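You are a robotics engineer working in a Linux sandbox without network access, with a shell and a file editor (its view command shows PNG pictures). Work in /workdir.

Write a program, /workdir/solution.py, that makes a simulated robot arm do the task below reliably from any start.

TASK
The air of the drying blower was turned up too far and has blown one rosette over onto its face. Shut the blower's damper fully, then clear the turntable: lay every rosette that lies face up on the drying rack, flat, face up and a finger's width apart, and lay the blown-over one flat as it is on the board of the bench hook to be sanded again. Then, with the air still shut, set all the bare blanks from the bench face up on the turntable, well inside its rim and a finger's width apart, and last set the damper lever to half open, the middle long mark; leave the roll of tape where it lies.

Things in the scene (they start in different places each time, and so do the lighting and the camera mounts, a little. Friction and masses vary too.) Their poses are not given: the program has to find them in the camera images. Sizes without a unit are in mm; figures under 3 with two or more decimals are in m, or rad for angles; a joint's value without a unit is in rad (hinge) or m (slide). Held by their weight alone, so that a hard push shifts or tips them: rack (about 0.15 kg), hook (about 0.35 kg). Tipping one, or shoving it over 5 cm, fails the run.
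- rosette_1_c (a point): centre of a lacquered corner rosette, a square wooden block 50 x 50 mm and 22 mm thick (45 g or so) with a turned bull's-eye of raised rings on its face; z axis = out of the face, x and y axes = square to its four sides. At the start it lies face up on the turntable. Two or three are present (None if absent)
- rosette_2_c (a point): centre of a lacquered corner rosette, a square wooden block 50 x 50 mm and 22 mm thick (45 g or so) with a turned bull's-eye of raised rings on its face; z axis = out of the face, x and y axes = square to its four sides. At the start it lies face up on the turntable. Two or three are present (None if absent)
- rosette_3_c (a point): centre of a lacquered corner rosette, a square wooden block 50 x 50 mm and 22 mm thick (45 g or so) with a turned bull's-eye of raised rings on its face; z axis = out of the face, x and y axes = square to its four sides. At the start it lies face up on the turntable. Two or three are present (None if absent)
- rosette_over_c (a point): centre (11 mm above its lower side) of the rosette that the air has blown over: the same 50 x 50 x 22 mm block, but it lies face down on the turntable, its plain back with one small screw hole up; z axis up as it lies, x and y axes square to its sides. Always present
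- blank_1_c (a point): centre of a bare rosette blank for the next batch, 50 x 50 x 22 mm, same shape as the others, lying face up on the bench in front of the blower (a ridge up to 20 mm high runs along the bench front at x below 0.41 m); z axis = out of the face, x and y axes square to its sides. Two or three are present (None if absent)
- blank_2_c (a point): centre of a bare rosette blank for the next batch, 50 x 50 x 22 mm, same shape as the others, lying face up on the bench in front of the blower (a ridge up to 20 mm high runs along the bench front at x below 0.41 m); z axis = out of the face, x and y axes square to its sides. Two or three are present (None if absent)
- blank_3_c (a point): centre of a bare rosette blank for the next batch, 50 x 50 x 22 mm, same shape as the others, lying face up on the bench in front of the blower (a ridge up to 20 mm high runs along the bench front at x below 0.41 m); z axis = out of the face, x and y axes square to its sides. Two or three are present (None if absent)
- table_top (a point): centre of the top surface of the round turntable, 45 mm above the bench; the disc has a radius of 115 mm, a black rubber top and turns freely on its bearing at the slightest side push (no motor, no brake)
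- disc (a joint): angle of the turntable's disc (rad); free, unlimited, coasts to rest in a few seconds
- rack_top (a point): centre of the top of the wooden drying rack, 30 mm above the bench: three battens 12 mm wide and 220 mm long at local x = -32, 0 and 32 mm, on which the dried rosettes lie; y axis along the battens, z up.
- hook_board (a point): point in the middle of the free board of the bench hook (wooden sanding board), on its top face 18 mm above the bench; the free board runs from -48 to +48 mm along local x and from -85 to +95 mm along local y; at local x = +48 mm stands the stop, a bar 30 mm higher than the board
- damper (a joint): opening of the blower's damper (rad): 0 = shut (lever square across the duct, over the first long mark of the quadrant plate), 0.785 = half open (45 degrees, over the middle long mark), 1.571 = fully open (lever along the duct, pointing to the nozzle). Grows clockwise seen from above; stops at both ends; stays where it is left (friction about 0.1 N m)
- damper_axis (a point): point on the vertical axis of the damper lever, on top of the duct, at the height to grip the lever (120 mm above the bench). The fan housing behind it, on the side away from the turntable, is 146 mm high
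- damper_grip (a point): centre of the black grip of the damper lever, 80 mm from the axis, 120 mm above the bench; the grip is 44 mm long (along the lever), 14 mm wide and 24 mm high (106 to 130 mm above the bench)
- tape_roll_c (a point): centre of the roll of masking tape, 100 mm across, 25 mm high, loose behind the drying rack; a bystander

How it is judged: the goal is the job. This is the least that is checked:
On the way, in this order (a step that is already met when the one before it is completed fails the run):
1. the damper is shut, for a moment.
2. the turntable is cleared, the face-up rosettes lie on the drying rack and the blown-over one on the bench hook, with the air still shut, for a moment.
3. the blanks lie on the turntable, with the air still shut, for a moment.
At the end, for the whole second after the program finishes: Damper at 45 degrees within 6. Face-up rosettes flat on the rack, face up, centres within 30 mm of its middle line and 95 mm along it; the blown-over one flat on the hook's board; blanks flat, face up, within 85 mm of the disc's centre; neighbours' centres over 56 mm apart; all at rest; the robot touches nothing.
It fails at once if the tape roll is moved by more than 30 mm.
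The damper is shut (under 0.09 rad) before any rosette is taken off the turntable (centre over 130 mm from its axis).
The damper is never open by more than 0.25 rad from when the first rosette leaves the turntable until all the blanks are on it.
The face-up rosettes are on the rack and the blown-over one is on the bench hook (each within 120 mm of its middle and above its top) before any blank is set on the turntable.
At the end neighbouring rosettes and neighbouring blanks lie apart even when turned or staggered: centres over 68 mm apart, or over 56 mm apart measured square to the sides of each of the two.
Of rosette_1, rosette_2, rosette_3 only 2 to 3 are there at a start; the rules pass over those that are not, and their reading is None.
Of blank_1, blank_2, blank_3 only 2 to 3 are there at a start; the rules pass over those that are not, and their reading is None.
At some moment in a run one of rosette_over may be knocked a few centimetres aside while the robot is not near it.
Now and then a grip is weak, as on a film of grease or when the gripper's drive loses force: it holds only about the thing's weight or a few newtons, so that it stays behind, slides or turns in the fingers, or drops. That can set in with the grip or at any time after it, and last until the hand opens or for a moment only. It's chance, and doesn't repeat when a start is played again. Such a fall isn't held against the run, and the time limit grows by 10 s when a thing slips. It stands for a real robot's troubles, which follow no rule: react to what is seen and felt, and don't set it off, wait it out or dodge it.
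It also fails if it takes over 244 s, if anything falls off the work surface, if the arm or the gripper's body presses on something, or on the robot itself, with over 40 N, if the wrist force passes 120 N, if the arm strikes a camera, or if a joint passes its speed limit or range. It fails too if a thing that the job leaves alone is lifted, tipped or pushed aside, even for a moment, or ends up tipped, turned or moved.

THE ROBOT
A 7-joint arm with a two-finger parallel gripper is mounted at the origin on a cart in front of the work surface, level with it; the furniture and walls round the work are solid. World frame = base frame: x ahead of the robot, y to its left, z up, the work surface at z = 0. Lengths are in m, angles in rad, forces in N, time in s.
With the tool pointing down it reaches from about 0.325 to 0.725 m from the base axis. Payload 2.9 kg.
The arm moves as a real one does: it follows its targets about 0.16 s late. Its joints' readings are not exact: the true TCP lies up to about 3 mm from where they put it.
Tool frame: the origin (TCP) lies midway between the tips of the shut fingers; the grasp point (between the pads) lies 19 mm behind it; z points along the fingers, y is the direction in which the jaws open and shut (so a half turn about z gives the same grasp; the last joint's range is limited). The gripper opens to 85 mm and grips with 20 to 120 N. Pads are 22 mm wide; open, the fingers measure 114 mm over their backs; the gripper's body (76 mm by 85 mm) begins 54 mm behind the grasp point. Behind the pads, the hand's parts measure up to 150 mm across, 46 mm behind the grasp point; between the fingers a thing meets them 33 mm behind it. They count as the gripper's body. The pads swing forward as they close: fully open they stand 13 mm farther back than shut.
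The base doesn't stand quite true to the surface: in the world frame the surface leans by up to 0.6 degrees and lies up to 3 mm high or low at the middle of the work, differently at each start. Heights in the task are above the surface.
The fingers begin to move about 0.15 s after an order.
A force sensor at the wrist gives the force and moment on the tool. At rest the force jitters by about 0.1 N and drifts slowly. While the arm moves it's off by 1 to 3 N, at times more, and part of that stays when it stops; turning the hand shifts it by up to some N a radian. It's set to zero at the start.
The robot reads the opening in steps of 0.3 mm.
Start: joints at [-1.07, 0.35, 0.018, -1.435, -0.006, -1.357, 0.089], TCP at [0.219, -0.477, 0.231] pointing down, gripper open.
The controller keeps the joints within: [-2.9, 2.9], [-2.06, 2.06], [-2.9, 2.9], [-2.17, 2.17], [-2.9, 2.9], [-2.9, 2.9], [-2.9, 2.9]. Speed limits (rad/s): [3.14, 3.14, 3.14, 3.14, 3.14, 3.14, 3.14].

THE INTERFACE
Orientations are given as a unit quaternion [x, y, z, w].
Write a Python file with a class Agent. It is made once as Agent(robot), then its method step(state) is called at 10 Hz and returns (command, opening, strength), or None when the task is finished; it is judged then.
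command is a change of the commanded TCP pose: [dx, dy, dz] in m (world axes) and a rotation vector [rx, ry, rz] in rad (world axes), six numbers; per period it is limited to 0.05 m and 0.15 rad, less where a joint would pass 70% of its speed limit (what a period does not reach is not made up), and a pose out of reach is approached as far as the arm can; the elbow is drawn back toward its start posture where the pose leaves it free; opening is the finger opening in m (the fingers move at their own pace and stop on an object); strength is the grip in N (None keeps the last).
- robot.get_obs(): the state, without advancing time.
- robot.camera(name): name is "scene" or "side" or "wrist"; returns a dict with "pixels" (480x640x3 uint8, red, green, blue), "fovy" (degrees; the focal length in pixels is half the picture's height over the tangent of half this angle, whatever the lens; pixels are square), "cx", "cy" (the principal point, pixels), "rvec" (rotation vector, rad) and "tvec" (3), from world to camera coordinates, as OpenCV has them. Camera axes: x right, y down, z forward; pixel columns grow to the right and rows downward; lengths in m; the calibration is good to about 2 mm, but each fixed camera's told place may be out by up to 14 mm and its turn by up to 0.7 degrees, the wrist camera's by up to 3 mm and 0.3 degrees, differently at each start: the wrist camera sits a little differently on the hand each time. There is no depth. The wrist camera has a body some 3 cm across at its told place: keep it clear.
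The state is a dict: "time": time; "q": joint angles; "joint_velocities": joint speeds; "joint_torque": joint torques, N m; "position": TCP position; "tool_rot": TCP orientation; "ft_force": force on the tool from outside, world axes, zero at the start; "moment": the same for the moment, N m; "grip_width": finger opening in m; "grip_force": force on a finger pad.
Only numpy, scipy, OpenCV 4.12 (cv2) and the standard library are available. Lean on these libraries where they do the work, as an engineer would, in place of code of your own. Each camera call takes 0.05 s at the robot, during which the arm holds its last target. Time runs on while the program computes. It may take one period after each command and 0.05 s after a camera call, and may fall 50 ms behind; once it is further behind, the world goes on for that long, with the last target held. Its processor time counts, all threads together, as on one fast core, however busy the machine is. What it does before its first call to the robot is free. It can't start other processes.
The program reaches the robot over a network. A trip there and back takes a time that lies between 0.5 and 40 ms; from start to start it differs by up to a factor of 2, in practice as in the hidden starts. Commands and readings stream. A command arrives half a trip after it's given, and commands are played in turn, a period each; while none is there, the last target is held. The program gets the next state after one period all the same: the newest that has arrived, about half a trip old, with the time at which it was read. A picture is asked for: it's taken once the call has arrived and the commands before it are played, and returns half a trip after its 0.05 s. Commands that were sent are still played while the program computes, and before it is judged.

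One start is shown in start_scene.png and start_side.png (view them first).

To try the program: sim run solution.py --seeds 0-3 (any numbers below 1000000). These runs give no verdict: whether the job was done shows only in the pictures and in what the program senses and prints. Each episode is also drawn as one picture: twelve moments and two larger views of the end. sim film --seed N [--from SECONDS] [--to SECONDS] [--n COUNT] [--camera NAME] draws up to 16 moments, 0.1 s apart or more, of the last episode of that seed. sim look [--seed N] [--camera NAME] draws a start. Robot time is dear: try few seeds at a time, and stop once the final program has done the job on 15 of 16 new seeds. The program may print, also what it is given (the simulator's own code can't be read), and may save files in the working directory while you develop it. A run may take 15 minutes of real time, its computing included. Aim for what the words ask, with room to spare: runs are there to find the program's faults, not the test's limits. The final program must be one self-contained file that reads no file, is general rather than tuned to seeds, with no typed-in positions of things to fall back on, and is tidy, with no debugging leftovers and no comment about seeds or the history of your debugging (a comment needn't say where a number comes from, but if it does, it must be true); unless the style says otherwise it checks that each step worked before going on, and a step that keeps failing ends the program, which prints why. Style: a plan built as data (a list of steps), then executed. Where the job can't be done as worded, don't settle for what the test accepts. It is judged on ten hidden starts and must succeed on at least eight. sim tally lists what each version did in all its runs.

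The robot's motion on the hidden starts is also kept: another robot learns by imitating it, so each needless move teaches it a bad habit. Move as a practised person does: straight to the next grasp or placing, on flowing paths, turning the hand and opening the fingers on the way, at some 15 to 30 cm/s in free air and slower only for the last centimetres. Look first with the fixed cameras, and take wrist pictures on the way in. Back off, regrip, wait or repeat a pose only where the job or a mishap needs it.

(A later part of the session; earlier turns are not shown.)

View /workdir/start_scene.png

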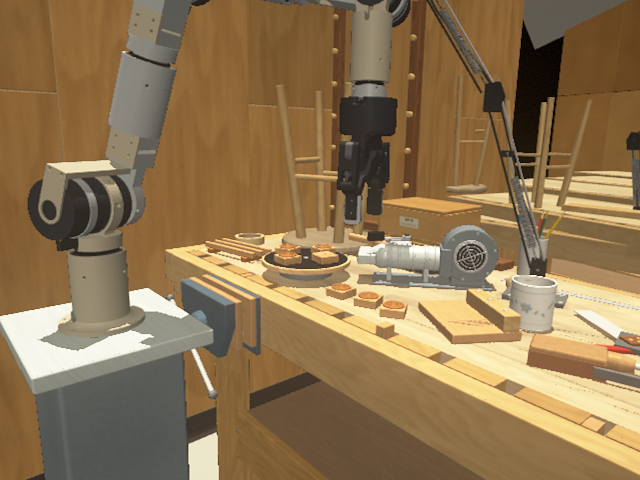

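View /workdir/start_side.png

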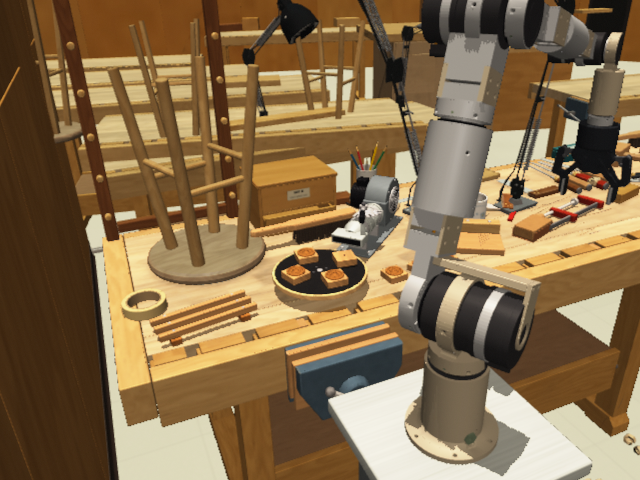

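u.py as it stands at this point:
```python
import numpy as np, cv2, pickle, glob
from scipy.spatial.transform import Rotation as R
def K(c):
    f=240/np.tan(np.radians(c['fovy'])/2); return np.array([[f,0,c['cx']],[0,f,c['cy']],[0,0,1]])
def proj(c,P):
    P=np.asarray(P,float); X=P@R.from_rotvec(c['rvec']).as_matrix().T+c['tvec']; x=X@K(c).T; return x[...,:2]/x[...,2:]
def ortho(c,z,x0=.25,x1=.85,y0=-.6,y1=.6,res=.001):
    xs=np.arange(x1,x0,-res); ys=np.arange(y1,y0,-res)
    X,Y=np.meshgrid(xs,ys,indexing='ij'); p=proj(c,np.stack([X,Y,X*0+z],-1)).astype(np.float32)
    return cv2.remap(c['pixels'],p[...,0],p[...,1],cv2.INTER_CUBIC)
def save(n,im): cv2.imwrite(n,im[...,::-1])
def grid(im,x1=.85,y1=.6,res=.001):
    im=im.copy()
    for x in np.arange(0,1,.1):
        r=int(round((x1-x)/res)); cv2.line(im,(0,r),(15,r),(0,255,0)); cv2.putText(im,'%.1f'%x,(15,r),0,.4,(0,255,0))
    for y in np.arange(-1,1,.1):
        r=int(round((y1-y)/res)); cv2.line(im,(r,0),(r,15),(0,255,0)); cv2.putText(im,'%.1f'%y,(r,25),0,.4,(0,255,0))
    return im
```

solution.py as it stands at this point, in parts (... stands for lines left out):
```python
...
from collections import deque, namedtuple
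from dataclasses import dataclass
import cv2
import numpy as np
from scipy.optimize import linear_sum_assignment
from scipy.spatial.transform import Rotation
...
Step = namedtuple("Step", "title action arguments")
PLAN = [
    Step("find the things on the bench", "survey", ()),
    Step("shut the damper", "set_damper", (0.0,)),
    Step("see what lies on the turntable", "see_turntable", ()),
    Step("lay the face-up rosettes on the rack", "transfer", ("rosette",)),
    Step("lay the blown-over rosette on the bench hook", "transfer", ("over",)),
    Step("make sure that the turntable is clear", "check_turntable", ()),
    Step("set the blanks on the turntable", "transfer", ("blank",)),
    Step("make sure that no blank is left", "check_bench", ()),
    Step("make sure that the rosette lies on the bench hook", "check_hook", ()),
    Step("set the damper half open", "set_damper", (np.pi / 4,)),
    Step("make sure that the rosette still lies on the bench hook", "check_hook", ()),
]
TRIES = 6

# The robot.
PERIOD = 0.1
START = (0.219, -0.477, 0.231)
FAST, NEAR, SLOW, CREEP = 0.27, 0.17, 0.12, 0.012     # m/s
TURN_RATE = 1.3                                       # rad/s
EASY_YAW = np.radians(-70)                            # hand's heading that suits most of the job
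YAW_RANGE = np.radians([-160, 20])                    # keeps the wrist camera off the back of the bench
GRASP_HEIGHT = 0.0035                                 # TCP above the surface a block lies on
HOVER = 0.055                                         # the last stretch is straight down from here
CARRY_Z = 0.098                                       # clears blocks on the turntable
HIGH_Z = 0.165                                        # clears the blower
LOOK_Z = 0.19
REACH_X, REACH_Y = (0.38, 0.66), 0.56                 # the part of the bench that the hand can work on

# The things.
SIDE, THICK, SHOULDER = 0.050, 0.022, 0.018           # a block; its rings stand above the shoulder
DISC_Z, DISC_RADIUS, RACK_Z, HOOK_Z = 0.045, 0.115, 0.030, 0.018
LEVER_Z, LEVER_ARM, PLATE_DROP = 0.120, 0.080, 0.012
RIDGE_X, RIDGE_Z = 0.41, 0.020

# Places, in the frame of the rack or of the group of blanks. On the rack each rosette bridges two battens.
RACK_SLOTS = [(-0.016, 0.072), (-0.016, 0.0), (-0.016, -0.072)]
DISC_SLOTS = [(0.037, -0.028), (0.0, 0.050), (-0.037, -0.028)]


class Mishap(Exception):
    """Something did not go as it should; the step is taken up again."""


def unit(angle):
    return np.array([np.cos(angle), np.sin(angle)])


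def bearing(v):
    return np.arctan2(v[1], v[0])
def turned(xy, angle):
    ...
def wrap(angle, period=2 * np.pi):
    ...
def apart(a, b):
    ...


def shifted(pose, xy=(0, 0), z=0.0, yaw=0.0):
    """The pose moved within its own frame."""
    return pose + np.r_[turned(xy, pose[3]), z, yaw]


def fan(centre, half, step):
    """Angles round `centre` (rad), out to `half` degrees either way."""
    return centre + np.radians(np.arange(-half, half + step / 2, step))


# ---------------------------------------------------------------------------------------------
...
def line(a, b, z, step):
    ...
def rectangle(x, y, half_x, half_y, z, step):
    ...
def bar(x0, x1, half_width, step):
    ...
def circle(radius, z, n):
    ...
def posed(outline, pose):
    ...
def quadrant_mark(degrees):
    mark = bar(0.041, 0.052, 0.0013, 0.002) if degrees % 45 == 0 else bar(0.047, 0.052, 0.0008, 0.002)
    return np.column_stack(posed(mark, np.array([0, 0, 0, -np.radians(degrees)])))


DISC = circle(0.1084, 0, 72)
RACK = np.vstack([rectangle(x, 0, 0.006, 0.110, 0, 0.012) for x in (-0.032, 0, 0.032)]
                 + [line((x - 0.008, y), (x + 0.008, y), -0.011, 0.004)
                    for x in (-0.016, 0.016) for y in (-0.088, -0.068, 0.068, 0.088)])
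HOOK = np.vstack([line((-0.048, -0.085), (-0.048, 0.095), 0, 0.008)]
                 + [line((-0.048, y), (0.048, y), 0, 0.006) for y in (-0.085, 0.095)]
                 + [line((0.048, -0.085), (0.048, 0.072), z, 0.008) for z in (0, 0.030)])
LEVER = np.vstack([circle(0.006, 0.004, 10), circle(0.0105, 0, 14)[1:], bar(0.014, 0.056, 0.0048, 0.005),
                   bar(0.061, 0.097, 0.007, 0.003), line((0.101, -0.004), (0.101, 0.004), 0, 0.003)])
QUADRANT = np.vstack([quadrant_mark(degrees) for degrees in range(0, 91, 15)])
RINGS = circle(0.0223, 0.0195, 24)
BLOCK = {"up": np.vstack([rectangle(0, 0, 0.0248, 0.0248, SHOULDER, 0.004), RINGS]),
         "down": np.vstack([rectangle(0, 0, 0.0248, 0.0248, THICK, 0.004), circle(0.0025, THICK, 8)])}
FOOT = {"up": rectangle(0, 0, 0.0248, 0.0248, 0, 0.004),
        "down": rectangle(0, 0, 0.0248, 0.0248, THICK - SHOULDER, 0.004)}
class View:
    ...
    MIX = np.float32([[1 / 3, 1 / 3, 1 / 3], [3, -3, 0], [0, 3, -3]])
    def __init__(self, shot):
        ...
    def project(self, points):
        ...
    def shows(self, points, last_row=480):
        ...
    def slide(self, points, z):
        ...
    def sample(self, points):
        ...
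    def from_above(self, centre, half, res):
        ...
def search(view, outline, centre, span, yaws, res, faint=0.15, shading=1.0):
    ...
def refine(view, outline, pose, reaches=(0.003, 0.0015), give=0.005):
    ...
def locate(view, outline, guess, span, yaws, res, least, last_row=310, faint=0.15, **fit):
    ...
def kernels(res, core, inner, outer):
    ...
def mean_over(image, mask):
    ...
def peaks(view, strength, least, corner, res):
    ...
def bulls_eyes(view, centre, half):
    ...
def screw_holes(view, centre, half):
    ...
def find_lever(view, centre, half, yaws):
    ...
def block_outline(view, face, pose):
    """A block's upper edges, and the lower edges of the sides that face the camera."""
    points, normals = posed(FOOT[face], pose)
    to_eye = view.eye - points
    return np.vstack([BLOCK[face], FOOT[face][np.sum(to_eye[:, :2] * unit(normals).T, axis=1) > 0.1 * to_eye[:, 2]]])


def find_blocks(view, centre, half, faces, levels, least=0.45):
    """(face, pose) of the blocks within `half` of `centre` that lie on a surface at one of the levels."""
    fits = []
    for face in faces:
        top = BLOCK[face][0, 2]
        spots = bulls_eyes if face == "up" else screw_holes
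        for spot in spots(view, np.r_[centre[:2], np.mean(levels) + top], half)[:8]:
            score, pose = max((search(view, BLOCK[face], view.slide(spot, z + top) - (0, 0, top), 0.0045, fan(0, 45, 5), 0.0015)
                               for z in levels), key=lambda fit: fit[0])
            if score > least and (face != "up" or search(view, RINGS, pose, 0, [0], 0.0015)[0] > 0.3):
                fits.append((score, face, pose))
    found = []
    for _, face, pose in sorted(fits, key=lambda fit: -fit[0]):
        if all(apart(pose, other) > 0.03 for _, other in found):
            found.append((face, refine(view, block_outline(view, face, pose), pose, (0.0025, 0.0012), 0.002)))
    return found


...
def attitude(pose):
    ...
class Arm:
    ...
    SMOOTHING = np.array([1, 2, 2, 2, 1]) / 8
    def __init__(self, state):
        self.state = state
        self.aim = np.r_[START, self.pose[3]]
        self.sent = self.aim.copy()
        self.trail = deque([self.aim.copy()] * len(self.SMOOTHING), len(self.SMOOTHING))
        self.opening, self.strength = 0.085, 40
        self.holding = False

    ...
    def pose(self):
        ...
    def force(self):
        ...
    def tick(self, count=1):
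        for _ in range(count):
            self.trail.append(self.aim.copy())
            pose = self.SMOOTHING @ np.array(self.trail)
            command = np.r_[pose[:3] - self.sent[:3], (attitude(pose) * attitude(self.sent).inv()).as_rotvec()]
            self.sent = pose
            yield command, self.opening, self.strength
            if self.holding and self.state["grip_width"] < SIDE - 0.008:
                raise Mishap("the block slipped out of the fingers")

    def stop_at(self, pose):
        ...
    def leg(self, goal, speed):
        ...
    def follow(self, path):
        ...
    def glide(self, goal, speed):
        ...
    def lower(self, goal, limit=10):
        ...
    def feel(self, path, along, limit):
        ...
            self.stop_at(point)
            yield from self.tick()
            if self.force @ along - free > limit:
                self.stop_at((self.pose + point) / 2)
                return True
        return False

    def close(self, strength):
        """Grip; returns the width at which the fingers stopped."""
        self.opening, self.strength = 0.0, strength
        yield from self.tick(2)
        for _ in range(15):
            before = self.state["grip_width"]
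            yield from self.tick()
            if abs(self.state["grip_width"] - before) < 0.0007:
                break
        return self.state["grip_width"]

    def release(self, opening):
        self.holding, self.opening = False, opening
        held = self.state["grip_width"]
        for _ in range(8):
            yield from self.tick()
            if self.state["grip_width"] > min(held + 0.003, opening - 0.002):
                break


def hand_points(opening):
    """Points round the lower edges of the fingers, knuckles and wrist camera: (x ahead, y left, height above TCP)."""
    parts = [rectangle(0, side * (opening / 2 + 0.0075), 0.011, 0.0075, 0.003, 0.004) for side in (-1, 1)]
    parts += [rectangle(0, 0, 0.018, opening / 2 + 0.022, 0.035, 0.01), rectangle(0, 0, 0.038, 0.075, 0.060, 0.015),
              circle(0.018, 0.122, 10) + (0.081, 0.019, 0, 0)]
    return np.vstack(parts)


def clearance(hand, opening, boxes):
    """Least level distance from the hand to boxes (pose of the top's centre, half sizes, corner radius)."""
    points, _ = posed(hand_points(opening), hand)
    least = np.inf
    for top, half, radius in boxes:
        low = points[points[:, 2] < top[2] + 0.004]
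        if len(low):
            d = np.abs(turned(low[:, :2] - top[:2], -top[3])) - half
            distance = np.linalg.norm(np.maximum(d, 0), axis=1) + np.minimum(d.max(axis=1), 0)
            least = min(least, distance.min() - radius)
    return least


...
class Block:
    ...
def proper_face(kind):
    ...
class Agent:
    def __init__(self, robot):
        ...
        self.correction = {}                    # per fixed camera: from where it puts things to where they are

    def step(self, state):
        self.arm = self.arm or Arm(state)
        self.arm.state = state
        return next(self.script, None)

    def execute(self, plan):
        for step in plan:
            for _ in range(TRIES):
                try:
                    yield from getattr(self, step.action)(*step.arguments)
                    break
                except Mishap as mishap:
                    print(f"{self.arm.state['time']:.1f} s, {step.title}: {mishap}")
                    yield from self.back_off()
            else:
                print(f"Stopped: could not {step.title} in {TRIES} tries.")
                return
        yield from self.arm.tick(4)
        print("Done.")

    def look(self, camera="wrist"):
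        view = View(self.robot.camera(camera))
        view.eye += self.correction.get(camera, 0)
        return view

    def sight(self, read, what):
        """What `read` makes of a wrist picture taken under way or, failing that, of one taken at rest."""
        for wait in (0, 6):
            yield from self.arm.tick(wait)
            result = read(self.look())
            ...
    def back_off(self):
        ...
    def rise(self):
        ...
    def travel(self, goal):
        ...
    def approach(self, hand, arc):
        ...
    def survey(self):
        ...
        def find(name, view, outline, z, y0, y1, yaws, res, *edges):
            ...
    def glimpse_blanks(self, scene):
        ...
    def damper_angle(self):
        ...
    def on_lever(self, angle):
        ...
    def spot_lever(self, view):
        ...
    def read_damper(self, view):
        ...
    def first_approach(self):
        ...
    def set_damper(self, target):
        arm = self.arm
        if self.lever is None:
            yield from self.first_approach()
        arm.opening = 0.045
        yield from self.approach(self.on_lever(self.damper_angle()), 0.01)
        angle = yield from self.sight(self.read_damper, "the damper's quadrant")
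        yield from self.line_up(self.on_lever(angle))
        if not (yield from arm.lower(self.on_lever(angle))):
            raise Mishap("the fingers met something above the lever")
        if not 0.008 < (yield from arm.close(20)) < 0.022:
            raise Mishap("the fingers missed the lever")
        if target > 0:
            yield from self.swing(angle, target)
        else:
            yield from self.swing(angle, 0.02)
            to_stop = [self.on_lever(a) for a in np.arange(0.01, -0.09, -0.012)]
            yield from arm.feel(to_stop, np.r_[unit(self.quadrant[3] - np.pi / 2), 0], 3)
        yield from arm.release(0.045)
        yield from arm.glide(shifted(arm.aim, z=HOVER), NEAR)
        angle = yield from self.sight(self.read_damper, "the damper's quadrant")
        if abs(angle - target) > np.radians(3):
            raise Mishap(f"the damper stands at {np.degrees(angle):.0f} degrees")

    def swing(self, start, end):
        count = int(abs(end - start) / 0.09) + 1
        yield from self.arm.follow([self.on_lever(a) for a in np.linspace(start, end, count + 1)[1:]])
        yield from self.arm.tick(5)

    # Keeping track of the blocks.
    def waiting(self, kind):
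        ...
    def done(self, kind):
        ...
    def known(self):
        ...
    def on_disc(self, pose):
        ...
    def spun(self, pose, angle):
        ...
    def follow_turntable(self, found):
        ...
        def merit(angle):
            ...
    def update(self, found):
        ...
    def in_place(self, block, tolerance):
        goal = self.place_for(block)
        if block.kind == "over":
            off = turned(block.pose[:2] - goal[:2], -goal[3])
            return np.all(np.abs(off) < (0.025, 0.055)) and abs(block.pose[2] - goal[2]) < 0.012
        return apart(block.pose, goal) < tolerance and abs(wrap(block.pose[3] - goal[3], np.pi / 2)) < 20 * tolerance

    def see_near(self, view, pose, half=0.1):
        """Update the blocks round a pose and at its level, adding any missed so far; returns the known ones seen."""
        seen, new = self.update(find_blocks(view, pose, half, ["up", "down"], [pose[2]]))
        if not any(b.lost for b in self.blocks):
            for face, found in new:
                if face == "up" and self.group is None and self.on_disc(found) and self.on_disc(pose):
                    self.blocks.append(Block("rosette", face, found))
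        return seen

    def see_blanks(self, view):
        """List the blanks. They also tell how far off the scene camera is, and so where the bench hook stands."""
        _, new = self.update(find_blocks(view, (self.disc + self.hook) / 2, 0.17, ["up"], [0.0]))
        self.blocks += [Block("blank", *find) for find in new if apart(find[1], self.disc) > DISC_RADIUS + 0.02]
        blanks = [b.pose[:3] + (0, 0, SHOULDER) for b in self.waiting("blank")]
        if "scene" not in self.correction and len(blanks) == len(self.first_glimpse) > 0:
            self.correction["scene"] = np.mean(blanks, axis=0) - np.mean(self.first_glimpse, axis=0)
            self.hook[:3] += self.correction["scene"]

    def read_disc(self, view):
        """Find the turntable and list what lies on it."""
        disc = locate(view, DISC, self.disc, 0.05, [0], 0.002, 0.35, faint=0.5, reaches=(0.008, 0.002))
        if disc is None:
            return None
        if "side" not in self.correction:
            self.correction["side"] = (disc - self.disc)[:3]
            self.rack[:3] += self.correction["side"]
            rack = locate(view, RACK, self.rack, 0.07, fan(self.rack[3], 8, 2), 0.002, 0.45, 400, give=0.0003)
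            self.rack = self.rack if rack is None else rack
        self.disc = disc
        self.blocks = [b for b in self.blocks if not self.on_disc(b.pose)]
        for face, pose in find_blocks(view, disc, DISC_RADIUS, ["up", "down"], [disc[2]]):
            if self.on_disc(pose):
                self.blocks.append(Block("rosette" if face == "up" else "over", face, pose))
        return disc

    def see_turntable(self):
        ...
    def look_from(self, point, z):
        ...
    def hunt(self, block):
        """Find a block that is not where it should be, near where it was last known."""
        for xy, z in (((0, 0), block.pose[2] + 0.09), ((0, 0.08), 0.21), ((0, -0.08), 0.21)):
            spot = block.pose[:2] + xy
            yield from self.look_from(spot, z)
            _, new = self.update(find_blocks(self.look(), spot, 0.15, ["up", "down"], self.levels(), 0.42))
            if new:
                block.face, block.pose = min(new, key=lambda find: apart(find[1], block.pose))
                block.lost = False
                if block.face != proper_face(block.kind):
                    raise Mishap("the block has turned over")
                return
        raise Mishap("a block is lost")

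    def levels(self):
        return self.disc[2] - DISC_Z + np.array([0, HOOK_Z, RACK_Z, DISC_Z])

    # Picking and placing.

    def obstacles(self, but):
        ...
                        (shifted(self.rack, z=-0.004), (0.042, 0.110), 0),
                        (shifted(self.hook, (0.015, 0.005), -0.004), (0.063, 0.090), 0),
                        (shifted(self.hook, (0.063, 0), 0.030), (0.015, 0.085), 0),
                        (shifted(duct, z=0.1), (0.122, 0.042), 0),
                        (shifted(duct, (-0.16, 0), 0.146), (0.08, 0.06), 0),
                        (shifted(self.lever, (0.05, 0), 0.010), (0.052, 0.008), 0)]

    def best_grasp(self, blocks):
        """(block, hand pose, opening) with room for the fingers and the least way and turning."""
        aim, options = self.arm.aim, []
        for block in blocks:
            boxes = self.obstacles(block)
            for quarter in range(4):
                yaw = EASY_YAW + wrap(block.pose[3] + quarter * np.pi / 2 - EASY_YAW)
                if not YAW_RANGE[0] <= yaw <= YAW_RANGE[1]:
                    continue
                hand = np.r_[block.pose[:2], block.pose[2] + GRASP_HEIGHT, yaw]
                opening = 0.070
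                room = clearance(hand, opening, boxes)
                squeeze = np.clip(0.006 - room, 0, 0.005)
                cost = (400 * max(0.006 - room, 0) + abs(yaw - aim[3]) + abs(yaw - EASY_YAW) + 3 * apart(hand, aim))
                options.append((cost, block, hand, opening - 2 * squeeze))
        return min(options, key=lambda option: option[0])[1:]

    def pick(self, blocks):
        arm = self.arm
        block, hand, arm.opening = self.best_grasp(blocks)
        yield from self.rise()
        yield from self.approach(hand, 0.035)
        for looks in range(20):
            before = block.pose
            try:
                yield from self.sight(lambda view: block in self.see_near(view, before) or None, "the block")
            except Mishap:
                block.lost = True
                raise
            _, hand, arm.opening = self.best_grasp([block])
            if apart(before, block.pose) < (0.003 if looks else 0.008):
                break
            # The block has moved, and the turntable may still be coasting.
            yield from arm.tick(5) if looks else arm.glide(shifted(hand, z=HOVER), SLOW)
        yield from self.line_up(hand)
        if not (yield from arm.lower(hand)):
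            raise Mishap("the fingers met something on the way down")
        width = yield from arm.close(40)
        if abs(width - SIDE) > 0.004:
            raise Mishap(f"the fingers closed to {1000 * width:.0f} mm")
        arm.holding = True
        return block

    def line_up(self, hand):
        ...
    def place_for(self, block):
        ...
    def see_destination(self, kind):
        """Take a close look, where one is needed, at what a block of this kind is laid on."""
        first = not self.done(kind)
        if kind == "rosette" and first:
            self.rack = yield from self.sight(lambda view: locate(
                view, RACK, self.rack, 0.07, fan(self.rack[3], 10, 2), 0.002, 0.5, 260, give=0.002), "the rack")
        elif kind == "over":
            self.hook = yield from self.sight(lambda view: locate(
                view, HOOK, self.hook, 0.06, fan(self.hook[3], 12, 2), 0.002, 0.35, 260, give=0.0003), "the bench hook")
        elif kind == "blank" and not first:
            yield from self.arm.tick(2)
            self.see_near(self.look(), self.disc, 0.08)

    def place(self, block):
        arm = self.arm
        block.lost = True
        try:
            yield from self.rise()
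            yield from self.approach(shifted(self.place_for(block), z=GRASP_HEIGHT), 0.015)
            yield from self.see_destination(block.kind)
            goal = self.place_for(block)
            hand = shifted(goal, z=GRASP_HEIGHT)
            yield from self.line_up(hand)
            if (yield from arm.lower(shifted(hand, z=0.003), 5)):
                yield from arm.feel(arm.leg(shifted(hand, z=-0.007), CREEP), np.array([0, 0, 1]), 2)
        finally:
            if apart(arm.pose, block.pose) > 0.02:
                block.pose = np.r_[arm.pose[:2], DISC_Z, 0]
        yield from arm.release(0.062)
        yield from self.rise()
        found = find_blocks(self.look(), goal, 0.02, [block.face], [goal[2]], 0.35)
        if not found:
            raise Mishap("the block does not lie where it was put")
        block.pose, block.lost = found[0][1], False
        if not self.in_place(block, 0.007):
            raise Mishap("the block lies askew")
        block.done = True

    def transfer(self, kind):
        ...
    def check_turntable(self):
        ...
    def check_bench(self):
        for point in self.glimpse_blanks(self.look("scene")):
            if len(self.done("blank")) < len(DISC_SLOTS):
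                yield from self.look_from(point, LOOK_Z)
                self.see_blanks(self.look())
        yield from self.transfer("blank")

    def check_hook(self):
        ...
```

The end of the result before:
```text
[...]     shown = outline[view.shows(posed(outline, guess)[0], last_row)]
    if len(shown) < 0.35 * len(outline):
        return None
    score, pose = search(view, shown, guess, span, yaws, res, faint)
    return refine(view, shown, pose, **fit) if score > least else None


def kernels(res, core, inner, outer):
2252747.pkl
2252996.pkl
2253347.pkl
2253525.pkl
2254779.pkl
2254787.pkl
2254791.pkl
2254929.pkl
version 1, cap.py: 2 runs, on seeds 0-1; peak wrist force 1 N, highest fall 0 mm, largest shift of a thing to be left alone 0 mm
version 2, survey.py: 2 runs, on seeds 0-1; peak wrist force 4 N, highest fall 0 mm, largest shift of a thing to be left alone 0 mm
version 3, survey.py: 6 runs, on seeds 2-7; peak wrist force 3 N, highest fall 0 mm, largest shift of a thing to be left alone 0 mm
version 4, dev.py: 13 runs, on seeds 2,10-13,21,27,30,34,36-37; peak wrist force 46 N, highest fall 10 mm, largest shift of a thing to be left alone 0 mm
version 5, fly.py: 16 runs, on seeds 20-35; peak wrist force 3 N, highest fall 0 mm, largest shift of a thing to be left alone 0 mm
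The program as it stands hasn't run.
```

```bash
cd /workdir; python3 - <<'E'
exec(open('ed.py').read())
between("HOOK = np.vstack","RINGS =",'''HOOK = np.vstack([line((-0.0475, -0.084), (-0.0475, 0.094), 0, 0.006), line((-0.048, 0.094), (0.083, 0.094), 0, 0.006),
                  line((-0.048, -0.084), (0.048, -0.084), 0, 0.006), line((0.048, -0.084), (0.048, 0.074), 0, 0.012),
                  rectangle(0.0635, -0.005, 0.0155, 0.079, 0.030, 0.010)])
SCREWS = np.vstack([circle(0.0045, 0.031, 8) + (0.064, y, 0, 0) for y in (-0.056, 0.004, 0.055)])
HUB = np.vstack([circle(0.006, 0.004, 12), circle(0.0105, 0, 14)[1:]])
LEVER = np.vstack([HUB, bar(0.014, 0.056, 0.0048, 0.005), bar(0.061, 0.097, 0.007, 0.003),
                   line((0.101, -0.004), (0.101, 0.004), 0, 0.003)])
QUADRANT = np.vstack([quadrant_mark(degrees) for degrees in range(0, 91, 15)]
                     + [circle(0.0545, 0, 72)[-18:], HUB + (0, 0, PLATE_DROP, 0)])
''')
rep("view, HOOK, self.hook, 0.06, fan(self.hook[3], 12, 2), 0.002, 0.35, 260, give=0.0003), \"the bench hook\")",
    "view, np.vstack([HOOK, SCREWS]), self.hook, 0.05, fan(self.hook[3], 10, 2), 0.002, 0.4, 260, give=0.001),\n                \"the bench hook\")")
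between("def find_blocks","\n\n\n# ----",'''def find_blocks(view, centre, half, levels, least=0.45):
    """(face, pose) of the blocks within about `half` of `centre`. `levels(point)` lists the surfaces near a point."""
    fits = []
    for face, spots in (("up", bulls_eyes), ("down", screw_holes)):
        top = np.array([0, 0, BLOCK[face][0, 2]])
        for spot in spots(view, centre[:3] + top, half)[:8]:
            for z in levels(lambda z: view.slide(spot, z + top[2])):
                score, pose = search(view, BLOCK[face], view.slide(spot, z + top[2]) - top, 0.0045, fan(0, 45, 5), 0.0015)
                if score > least and (face == "down" or search(view, RINGS, pose, 0, [0], 0.0015)[0] > 0.3):
                    fits.append((score, face, pose))
    found = []
    for _, face, pose in sorted(fits, key=lambda fit: -fit[0]):
        if all(apart(pose, other) > 0.03 for _, other in found):
            found.append((face, refine(view, block_outline(view, face, pose), pose, (0.0025, 0.0012), 0.002)))
    return found''')
rep('''def find_blocks(view, centre, half, levels, least=0.45):
    """(face, pose) of the blocks within about `half` of `centre`. `levels(point)` lists the surfaces near a point."""''','''def find_blocks(view, centre, half, surfaces, least=0.45):
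    """(face, pose) of the blocks within about `half` of `centre` that lie on one of the surfaces (boxes)."""''')
rep('''            for z in levels(lambda z: view.slide(spot, z + top[2])):
                score, pose = search(view, BLOCK[face], view.slide(spot, z + top[2]) - top, 0.0045, fan(0, 45, 5), 0.0015)
''','''            for surface in surfaces:
                guess = view.slide(spot, surface.top[2] + top[2]) - top
                if surface.distance(guess) > 0.005:
                    continue
                score, pose = search(view, BLOCK[face], guess, 0.0045, fan(0, 45, 5), 0.0015)
''')
rep('''def fan(centre''','''class Box(namedtuple("Box", "top half radius", defaults=[0.0])):
    """An upright box: the pose of its top's centre, its half sizes, and a radius added all round."""

    def distance(self, points):
        """Level distance of points from it, negative inside."""
        d = np.abs(turned(points[..., :2] - self.top[:2], -self.top[3])) - self.half
        return np.linalg.norm(np.maximum(d, 0), axis=-1) + np.minimum(d.max(axis=-1), 0) - self.radius


def fan(centre''')
between("def clearance(","\n\n\n# ----",'''def clearance(hand, opening, boxes):
    """Least level distance from the parts of the hand to the boxes that reach up to them."""
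    points, _ = posed(hand_points(opening), hand)
    return min(box.distance(points[points[:, 2] < box.top[2] + 0.004]).min(initial=np.inf) for box in boxes)''')
between("    def levels(self)","    def best_grasp",'''    def surfaces(self):
        """The bench, the turntable, the rack and the board of the bench hook."""
        return [Box(np.r_[self.disc[:2], self.disc[2] - DISC_Z, 0], 1.0), Box(self.disc, 0.0, DISC_RADIUS),
                Box(self.rack, (0.042, 0.110)), Box(shifted(self.hook, (0.018, 0.005)), (0.066, 0.090))]

    # Picking and placing.

    def obstacles(self, but):
        duct = np.r_[self.quadrant[:2], 0, self.quadrant[3] - np.pi / 2]
        return ([Box(shifted(b.pose, z=THICK), SIDE / 2) for b in self.known() if b is not but]
                + [box._replace(top=shifted(box.top, z=-0.005)) for box in self.surfaces()[1:]]
                + [Box(np.array([RIDGE_X - 0.03, 0, RIDGE_Z, 0]), (0.03, 1)),
                   Box(shifted(self.hook, (0.063, -0.005), 0.030), (0.015, 0.080)),     # the hook's stop
                   Box(shifted(self.hook, (0.150, 0), 0.090), (0.060, 0.100)),          # whatever stands behind it
                   Box(shifted(duct, z=0.100), (0.122, 0.042)),
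                   Box(shifted(duct, (-0.16, 0), 0.146), (0.08, 0.06)),                 # the fan housing
                   Box(shifted(self.lever, (0.05, 0), 0.010), (0.052, 0.008))])

''')
between("    def see_near(","    def see_blanks",'''    def see_near(self, view, pose, half=0.1):
        """Update the blocks round a pose, adding any missed on the turntable so far; returns the known ones seen."""
        seen, new = self.update(find_blocks(view, pose, half, self.surfaces()))
        if self.group is None and not any(b.lost for b in self.blocks):
            self.add_from_turntable(new)
        return seen

    def add_from_turntable(self, found):
        for face, pose in found:
            kind = "rosette" if face == "up" else "over"
            if self.on_disc(pose) and sum(b.kind == kind for b in self.blocks) < MOST[kind]:
                self.blocks.append(Block(kind, face, pose))

''')
rep("find_blocks(view, (self.disc + self.hook) / 2, 0.17, [\"up\"], [0.0]))","find_blocks(view, np.r_[(self.disc + self.hook)[:2] / 2, 0], 0.17, self.surfaces()[:1]))")
rep('''        self.blocks += [Block("blank", *find) for find in new if apart(find[1], self.disc) > DISC_RADIUS + 0.02]
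''','''        self.blocks += [Block("blank", face, pose) for face, pose in new
                        if face == "up" and apart(pose, self.disc) > DISC_RADIUS + 0.02]
''')
between("        for face, pose in find_blocks(view, disc, DISC_RADIUS","        return disc",'''        self.add_from_turntable(find_blocks(view, disc, DISC_RADIUS, self.surfaces()[1:2]))
''')
rep("find_blocks(self.look(), spot, 0.15, [\"up\", \"down\"], self.levels(), 0.42)","find_blocks(self.look(), np.r_[spot, RACK_Z], 0.15, self.surfaces(), 0.42)")
rep('''                    raise Mishap("the block has turned over")''','''                    raise Impasse("a block has fallen on its other side, and this program cannot turn it back")''')
rep('''def unit(angle)''','''class Impasse(Exception):
    """The job cannot be finished."""


def unit(angle)''')
between("    def execute(","    def look(",'''    def execute(self, plan):
        for step in plan:
            try:
                yield from self.carry_out(step)
            except Impasse as impasse:
                print(f"Stopped: could not {step.title}: {impasse}.")
                return
        yield from self.arm.tick(4)
        print("Done.")

    def carry_out(self, step):
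        for _ in range(TRIES):
            try:
                return (yield from getattr(self, step.action)(*step.arguments))
            except Mishap as mishap:
                print(f"{self.arm.state['time']:.1f} s, {step.title}: {mishap}")
                yield from self.back_off()
        raise Impasse(f"it failed {TRIES} times")

''')
rep('''        found = find_blocks(self.look(), goal, 0.02, [block.face], [goal[2]], 0.35)
        if not found:''','''        found = find_blocks(self.look(), goal, 0.02, [Box(goal, 0.015)], 0.35)
        if not found or found[0][0] != block.face:''')
rep("DISC_SLOTS = [(0.037, -0.028), (0.0, 0.050), (-0.037, -0.028)]\n","DISC_SLOTS = [(0.037, -0.028), (0.0, 0.050), (-0.037, -0.028)]\nMOST = {\"rosette\": 3, \"over\": 1, \"blank\": 3}\n")
rep("< len(DISC_SLOTS):","< MOST[\"blank\"]:")
between("    def close(self","    def release(",'''    def close(self, opening=0.0):
        """Close the fingers; returns the width at which they stopped."""
        self.opening = opening
        yield from self.tick(2)
        for _ in range(15):
            before = self.state["grip_width"]
            yield from self.tick()
            if abs(self.state["grip_width"] - before) < 0.0007:
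                break
        return self.state["grip_width"]

''')
rep("self.opening, self.strength = 0.085, 40","self.opening = 0.085")
rep("yield command, self.opening, self.strength","yield command, self.opening, GRIP")
rep("arm.close(40)","arm.close()")
rep("EASY_YAW = np","GRIP = 40                                             # N\nEASY_YAW = np")
between("        if not 0.008 < (yield","        yield from arm.release(0.045)",'''        yield from arm.close(LEVER_WIDTH + 2 * LEVER_PLAY)
        if target > 0:
            yield from self.swing(angle, target + np.sign(target - angle) * LEVER_PLAY / LEVER_ARM)
        else:
            yield from self.swing(angle, 0.01)
            to_stop = [self.on_lever(a) for a in np.arange(0, -0.11, -0.014)]
            yield from arm.feel(to_stop, np.r_[unit(self.quadrant[3] - np.pi / 2), 0], 3)
''')
rep("RIDGE_X, RIDGE_Z = 0.41","LEVER_WIDTH, LEVER_PLAY = 0.014, 0.0008               # the fingers hold the grip loosely, so that it does not bind\nRIDGE_X, RIDGE_Z = 0.41")
rep("        yield from self.arm.tick(5)\n\n    # Keeping","        yield from self.arm.tick(6)\n\n    # Keeping")
rep("> np.radians(3):","> np.radians(3.5):")
done()
E
cat > e7.py <<'E'
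from u import *
from solution import *
import solution as so
np.set_printoptions(precision=1,suppress=True,linewidth=250)
U=np.array([1e3,1e3,1e3,57.3])
HS=np.vstack([HOOK,SCREWS])
for f in sorted(glob.glob('runs/*')+glob.glob('runs0/*')):
    L,S=pickle.load(open(f,'rb')); o=f[-11:-4]
    for i,c in enumerate(S):
        if c['name']!='wrist': continue
        p=c['st']['position']; k=next((j for j,l in enumerate(L) if l['ns']>i),len(L)-1); w=L[k-1]['w']; v=View(c)
        if p[2]<.135 and p[0]>.57 and p[1]<-.15:
            A=Agent(None);A.quadrant=w['quadrant'];A.lever=w['lever']; a=A.read_damper(v); o+=' D%s(%.1f)'%(a and round(np.degrees(a),1),np.degrees(wrap(A.quadrant[3]-w['quadrant'][3])))
        if p[1]<-.33 and c['st']['grip_width']<.055 and ' H' not in o:
            g=w['hook'];sh=HS[v.shows(posed(HS,g)[0],260)]
            s,q=search(v,sh,g,.05,fan(g[3],10,2),.002); q=refine(v,sh,q,give=.001)
            alt=max(search(v,sh,shifted(q,(d,0)),.02,fan(q[3],4,2),.002)[0] for d in(-.03,.03))
            o+=' H%.2f/%.2f %s'%(s,alt,(q-g)*U)
    print(o)
E
python3 e7.py; OMP_NUM_THREADS=1 python3 e6.py | sed 's/\. / /g;s/\.\]/]/g;s/  */ /g'
```

```text
2252747 D1.8(2.1) H0.60/0.37 [ 6.7 18.5 -2.2  0.2] DNone(0.0) DNone(0.0) DNone(0.0) DNone(0.0)
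2252996 D-0.6(-0.1) H0.79/0.42 [ 6.3  1.8 -1.4  0.2] D44.6(1.0)
2253347 D0.2(0.1) H0.79/0.44 [ 5.1 16.8  1.6 -0.2] D41.8(-1.9) D44.2(0.7)
2253525 D2.6(2.2) D3.0(-3.0) H0.78/0.41 [ 1.3 -5.  -1.6 -1.3] D45.4(2.0)
2254779 D0.6(0.6) H0.78/0.42 [ 3.8 12.5 -0.   0.5] D42.6(-1.1)
2254787 D2.2(2.0) H0.77/0.38 [-5.3 -7.4 -0.  -0.5]
2254791 D3.0(3.1) D3.0(2.2) D3.0(-2.0) H0.76/0.41 [ 0.4  5.3 -2.  -0.7] D44.6(1.4)
2254929 D-0.6(-0.3) H0.79/0.48 [-3.  -4.3 -1.   0.2] D44.2(0.3)
2240599 D1.0(0.4) H0.55/0.25 [16.6  4.5 -0.3  1.5] D44.6(0.7)
2243584 D2.6(2.7) H0.64/0.40 [-26.4 -13.6  -2.    3.2]
2243589 D1.4(-0.1)
2243972 D-0.2(-0.3) H0.83/0.38 [-0.1  2.3  0.4 -0.2] D44.6(0.4)
2244173 D-0.6(-0.3) H0.77/0.38 [-0.7 -5.3 -1.5 -2.2] D44.2(0.8)
t0.5 bl[ 613 -161] rack[-32 -11 1] n3/3 hook[ 529 -453 18 -30] dam 88 82 bbbrror rack[ 7 -3 4 -0] [0 1 4 0] 0.553
t0.4 bl[ 637 -161] rack[-8 3 3] n2/2 hook[ 535 -445 19 -36] dam 56 63 bbrrro rack[-8 3 3 3] [ 0 3 1 -0] 0.597
t0.2 bl[ 605 -146] rack[-31 -12 2] n2/2 hook[ 542 -454 19 -36] dam 74 75 bborr rack[-31 -12 6 2] [1 1 4 0] 0.506
t0.2 bl[ 579 -184] rack[-1 3 1] n3/3 hook[ 534 -443 17 -30] dam 54 56 bbbrorr rack[ 5 -1 1 -0] [-0 3 0 -0] 0.469
t0.3 bl[ 615 -163] rack[4 4 1] n3/3 hook[ 535 -436 17 -42] dam 74 75 bbbrro rack[ 6 3 -2 -0] [-0 3 -0 -0] 0.42
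t0.2 bl[ 601 -156] rack[2 4 0] n2/2 hook[ 548 -436 18 -36] dam 60 62 bbrro rack[ 4 -0 4 -0] [ 0 1 1 -0] 0.445
t0.2 bl[ 577 -166] rack[-25 -7 -2] n2/2 hook[ 525 -445 17 -36] dam 70 71 bbrror rack[ 7 -3 2 -0] [ 0 0 3 -0] 0.57
t0.2 bl[ 591 -153] rack[-6 7 0] n3/3 hook[ 525 -434 18 -24] dam 83 nan bbbror rack[ 4 1 -0 0] [-1 7 -1 -0] 0.473
t0.2 bl[ 603 -160] rack[-3 5 0] n3/3 hook[ 544 -431 18 -42] dam 83 80 bbbrrro rack[-3 5 5 0] [ 1 0 2 -0] 0.646
t0.2 bl[ 614 -149] rack[-1 -1 2] n3/3 hook[ 527 -442 18 -33] dam 77 72 bbborrr rack[ 8 -3 4 -0] [ 0 0 2 -0] 0.573
t0.2 bl[ 598 -168] rack[-34 -22 1] n2/2 hook[ 531 -430 18 -30] dam 63 59 bbrro rack[ 2 -1 3 -0] [-1 6 0 -0] 0.423
t0.2 bl[ 612 -178] rack[-5 4 2] n3/3 hook[ 527 -435 18 -36] dam 67 70 bbbror rack[ 5 -0 -0 -0] [-0 4 -1 0] 0.507
t0.2 bl[ 595 -165] rack[ 1 -5 1] n3/3 hook[ 527 -444 18 -33] dam 85 78 bbbror rack[ 4 1 -1 -0] [-0 2 -1 -0] 0.493
t0.2 bl[ 587 -148] rack[ 0 0 -1] n2/2 hook[ 543 -430 16 -30] dam 69 69 bborrr rack[ 4 -1 0 0] [-0 3 -1 -0] 0.489
t0.2 bl[ 595 -155] rack[1 7 2] n3/3 hook[ 534 -432 18 -36] dam 76 78 bbbrro rack[1 7 1 2] [-0 5 1 -0] 0.329
t0.2 bl[ 587 -172] rack[-2 2 0] n2/2 hook[ 525 -454 18 -42] dam 65 61 bbrro rack[11 -6 -1 -1] [-0 4 -1 0] 0.37
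[np.float64(0.212), np.float64(0.0), np.float64(0.0), np.float64(0.0), np.float64(0.0), np.float64(0.0), np.float64(0.0), np.float64(0.0)]
[np.float64(0.373), np.float64(0.003), np.float64(0.553)]
[np.float64(0.591), np.float64(0.168), np.float64(0.171), np.float64(0.0), np.float64(0.554)]
```

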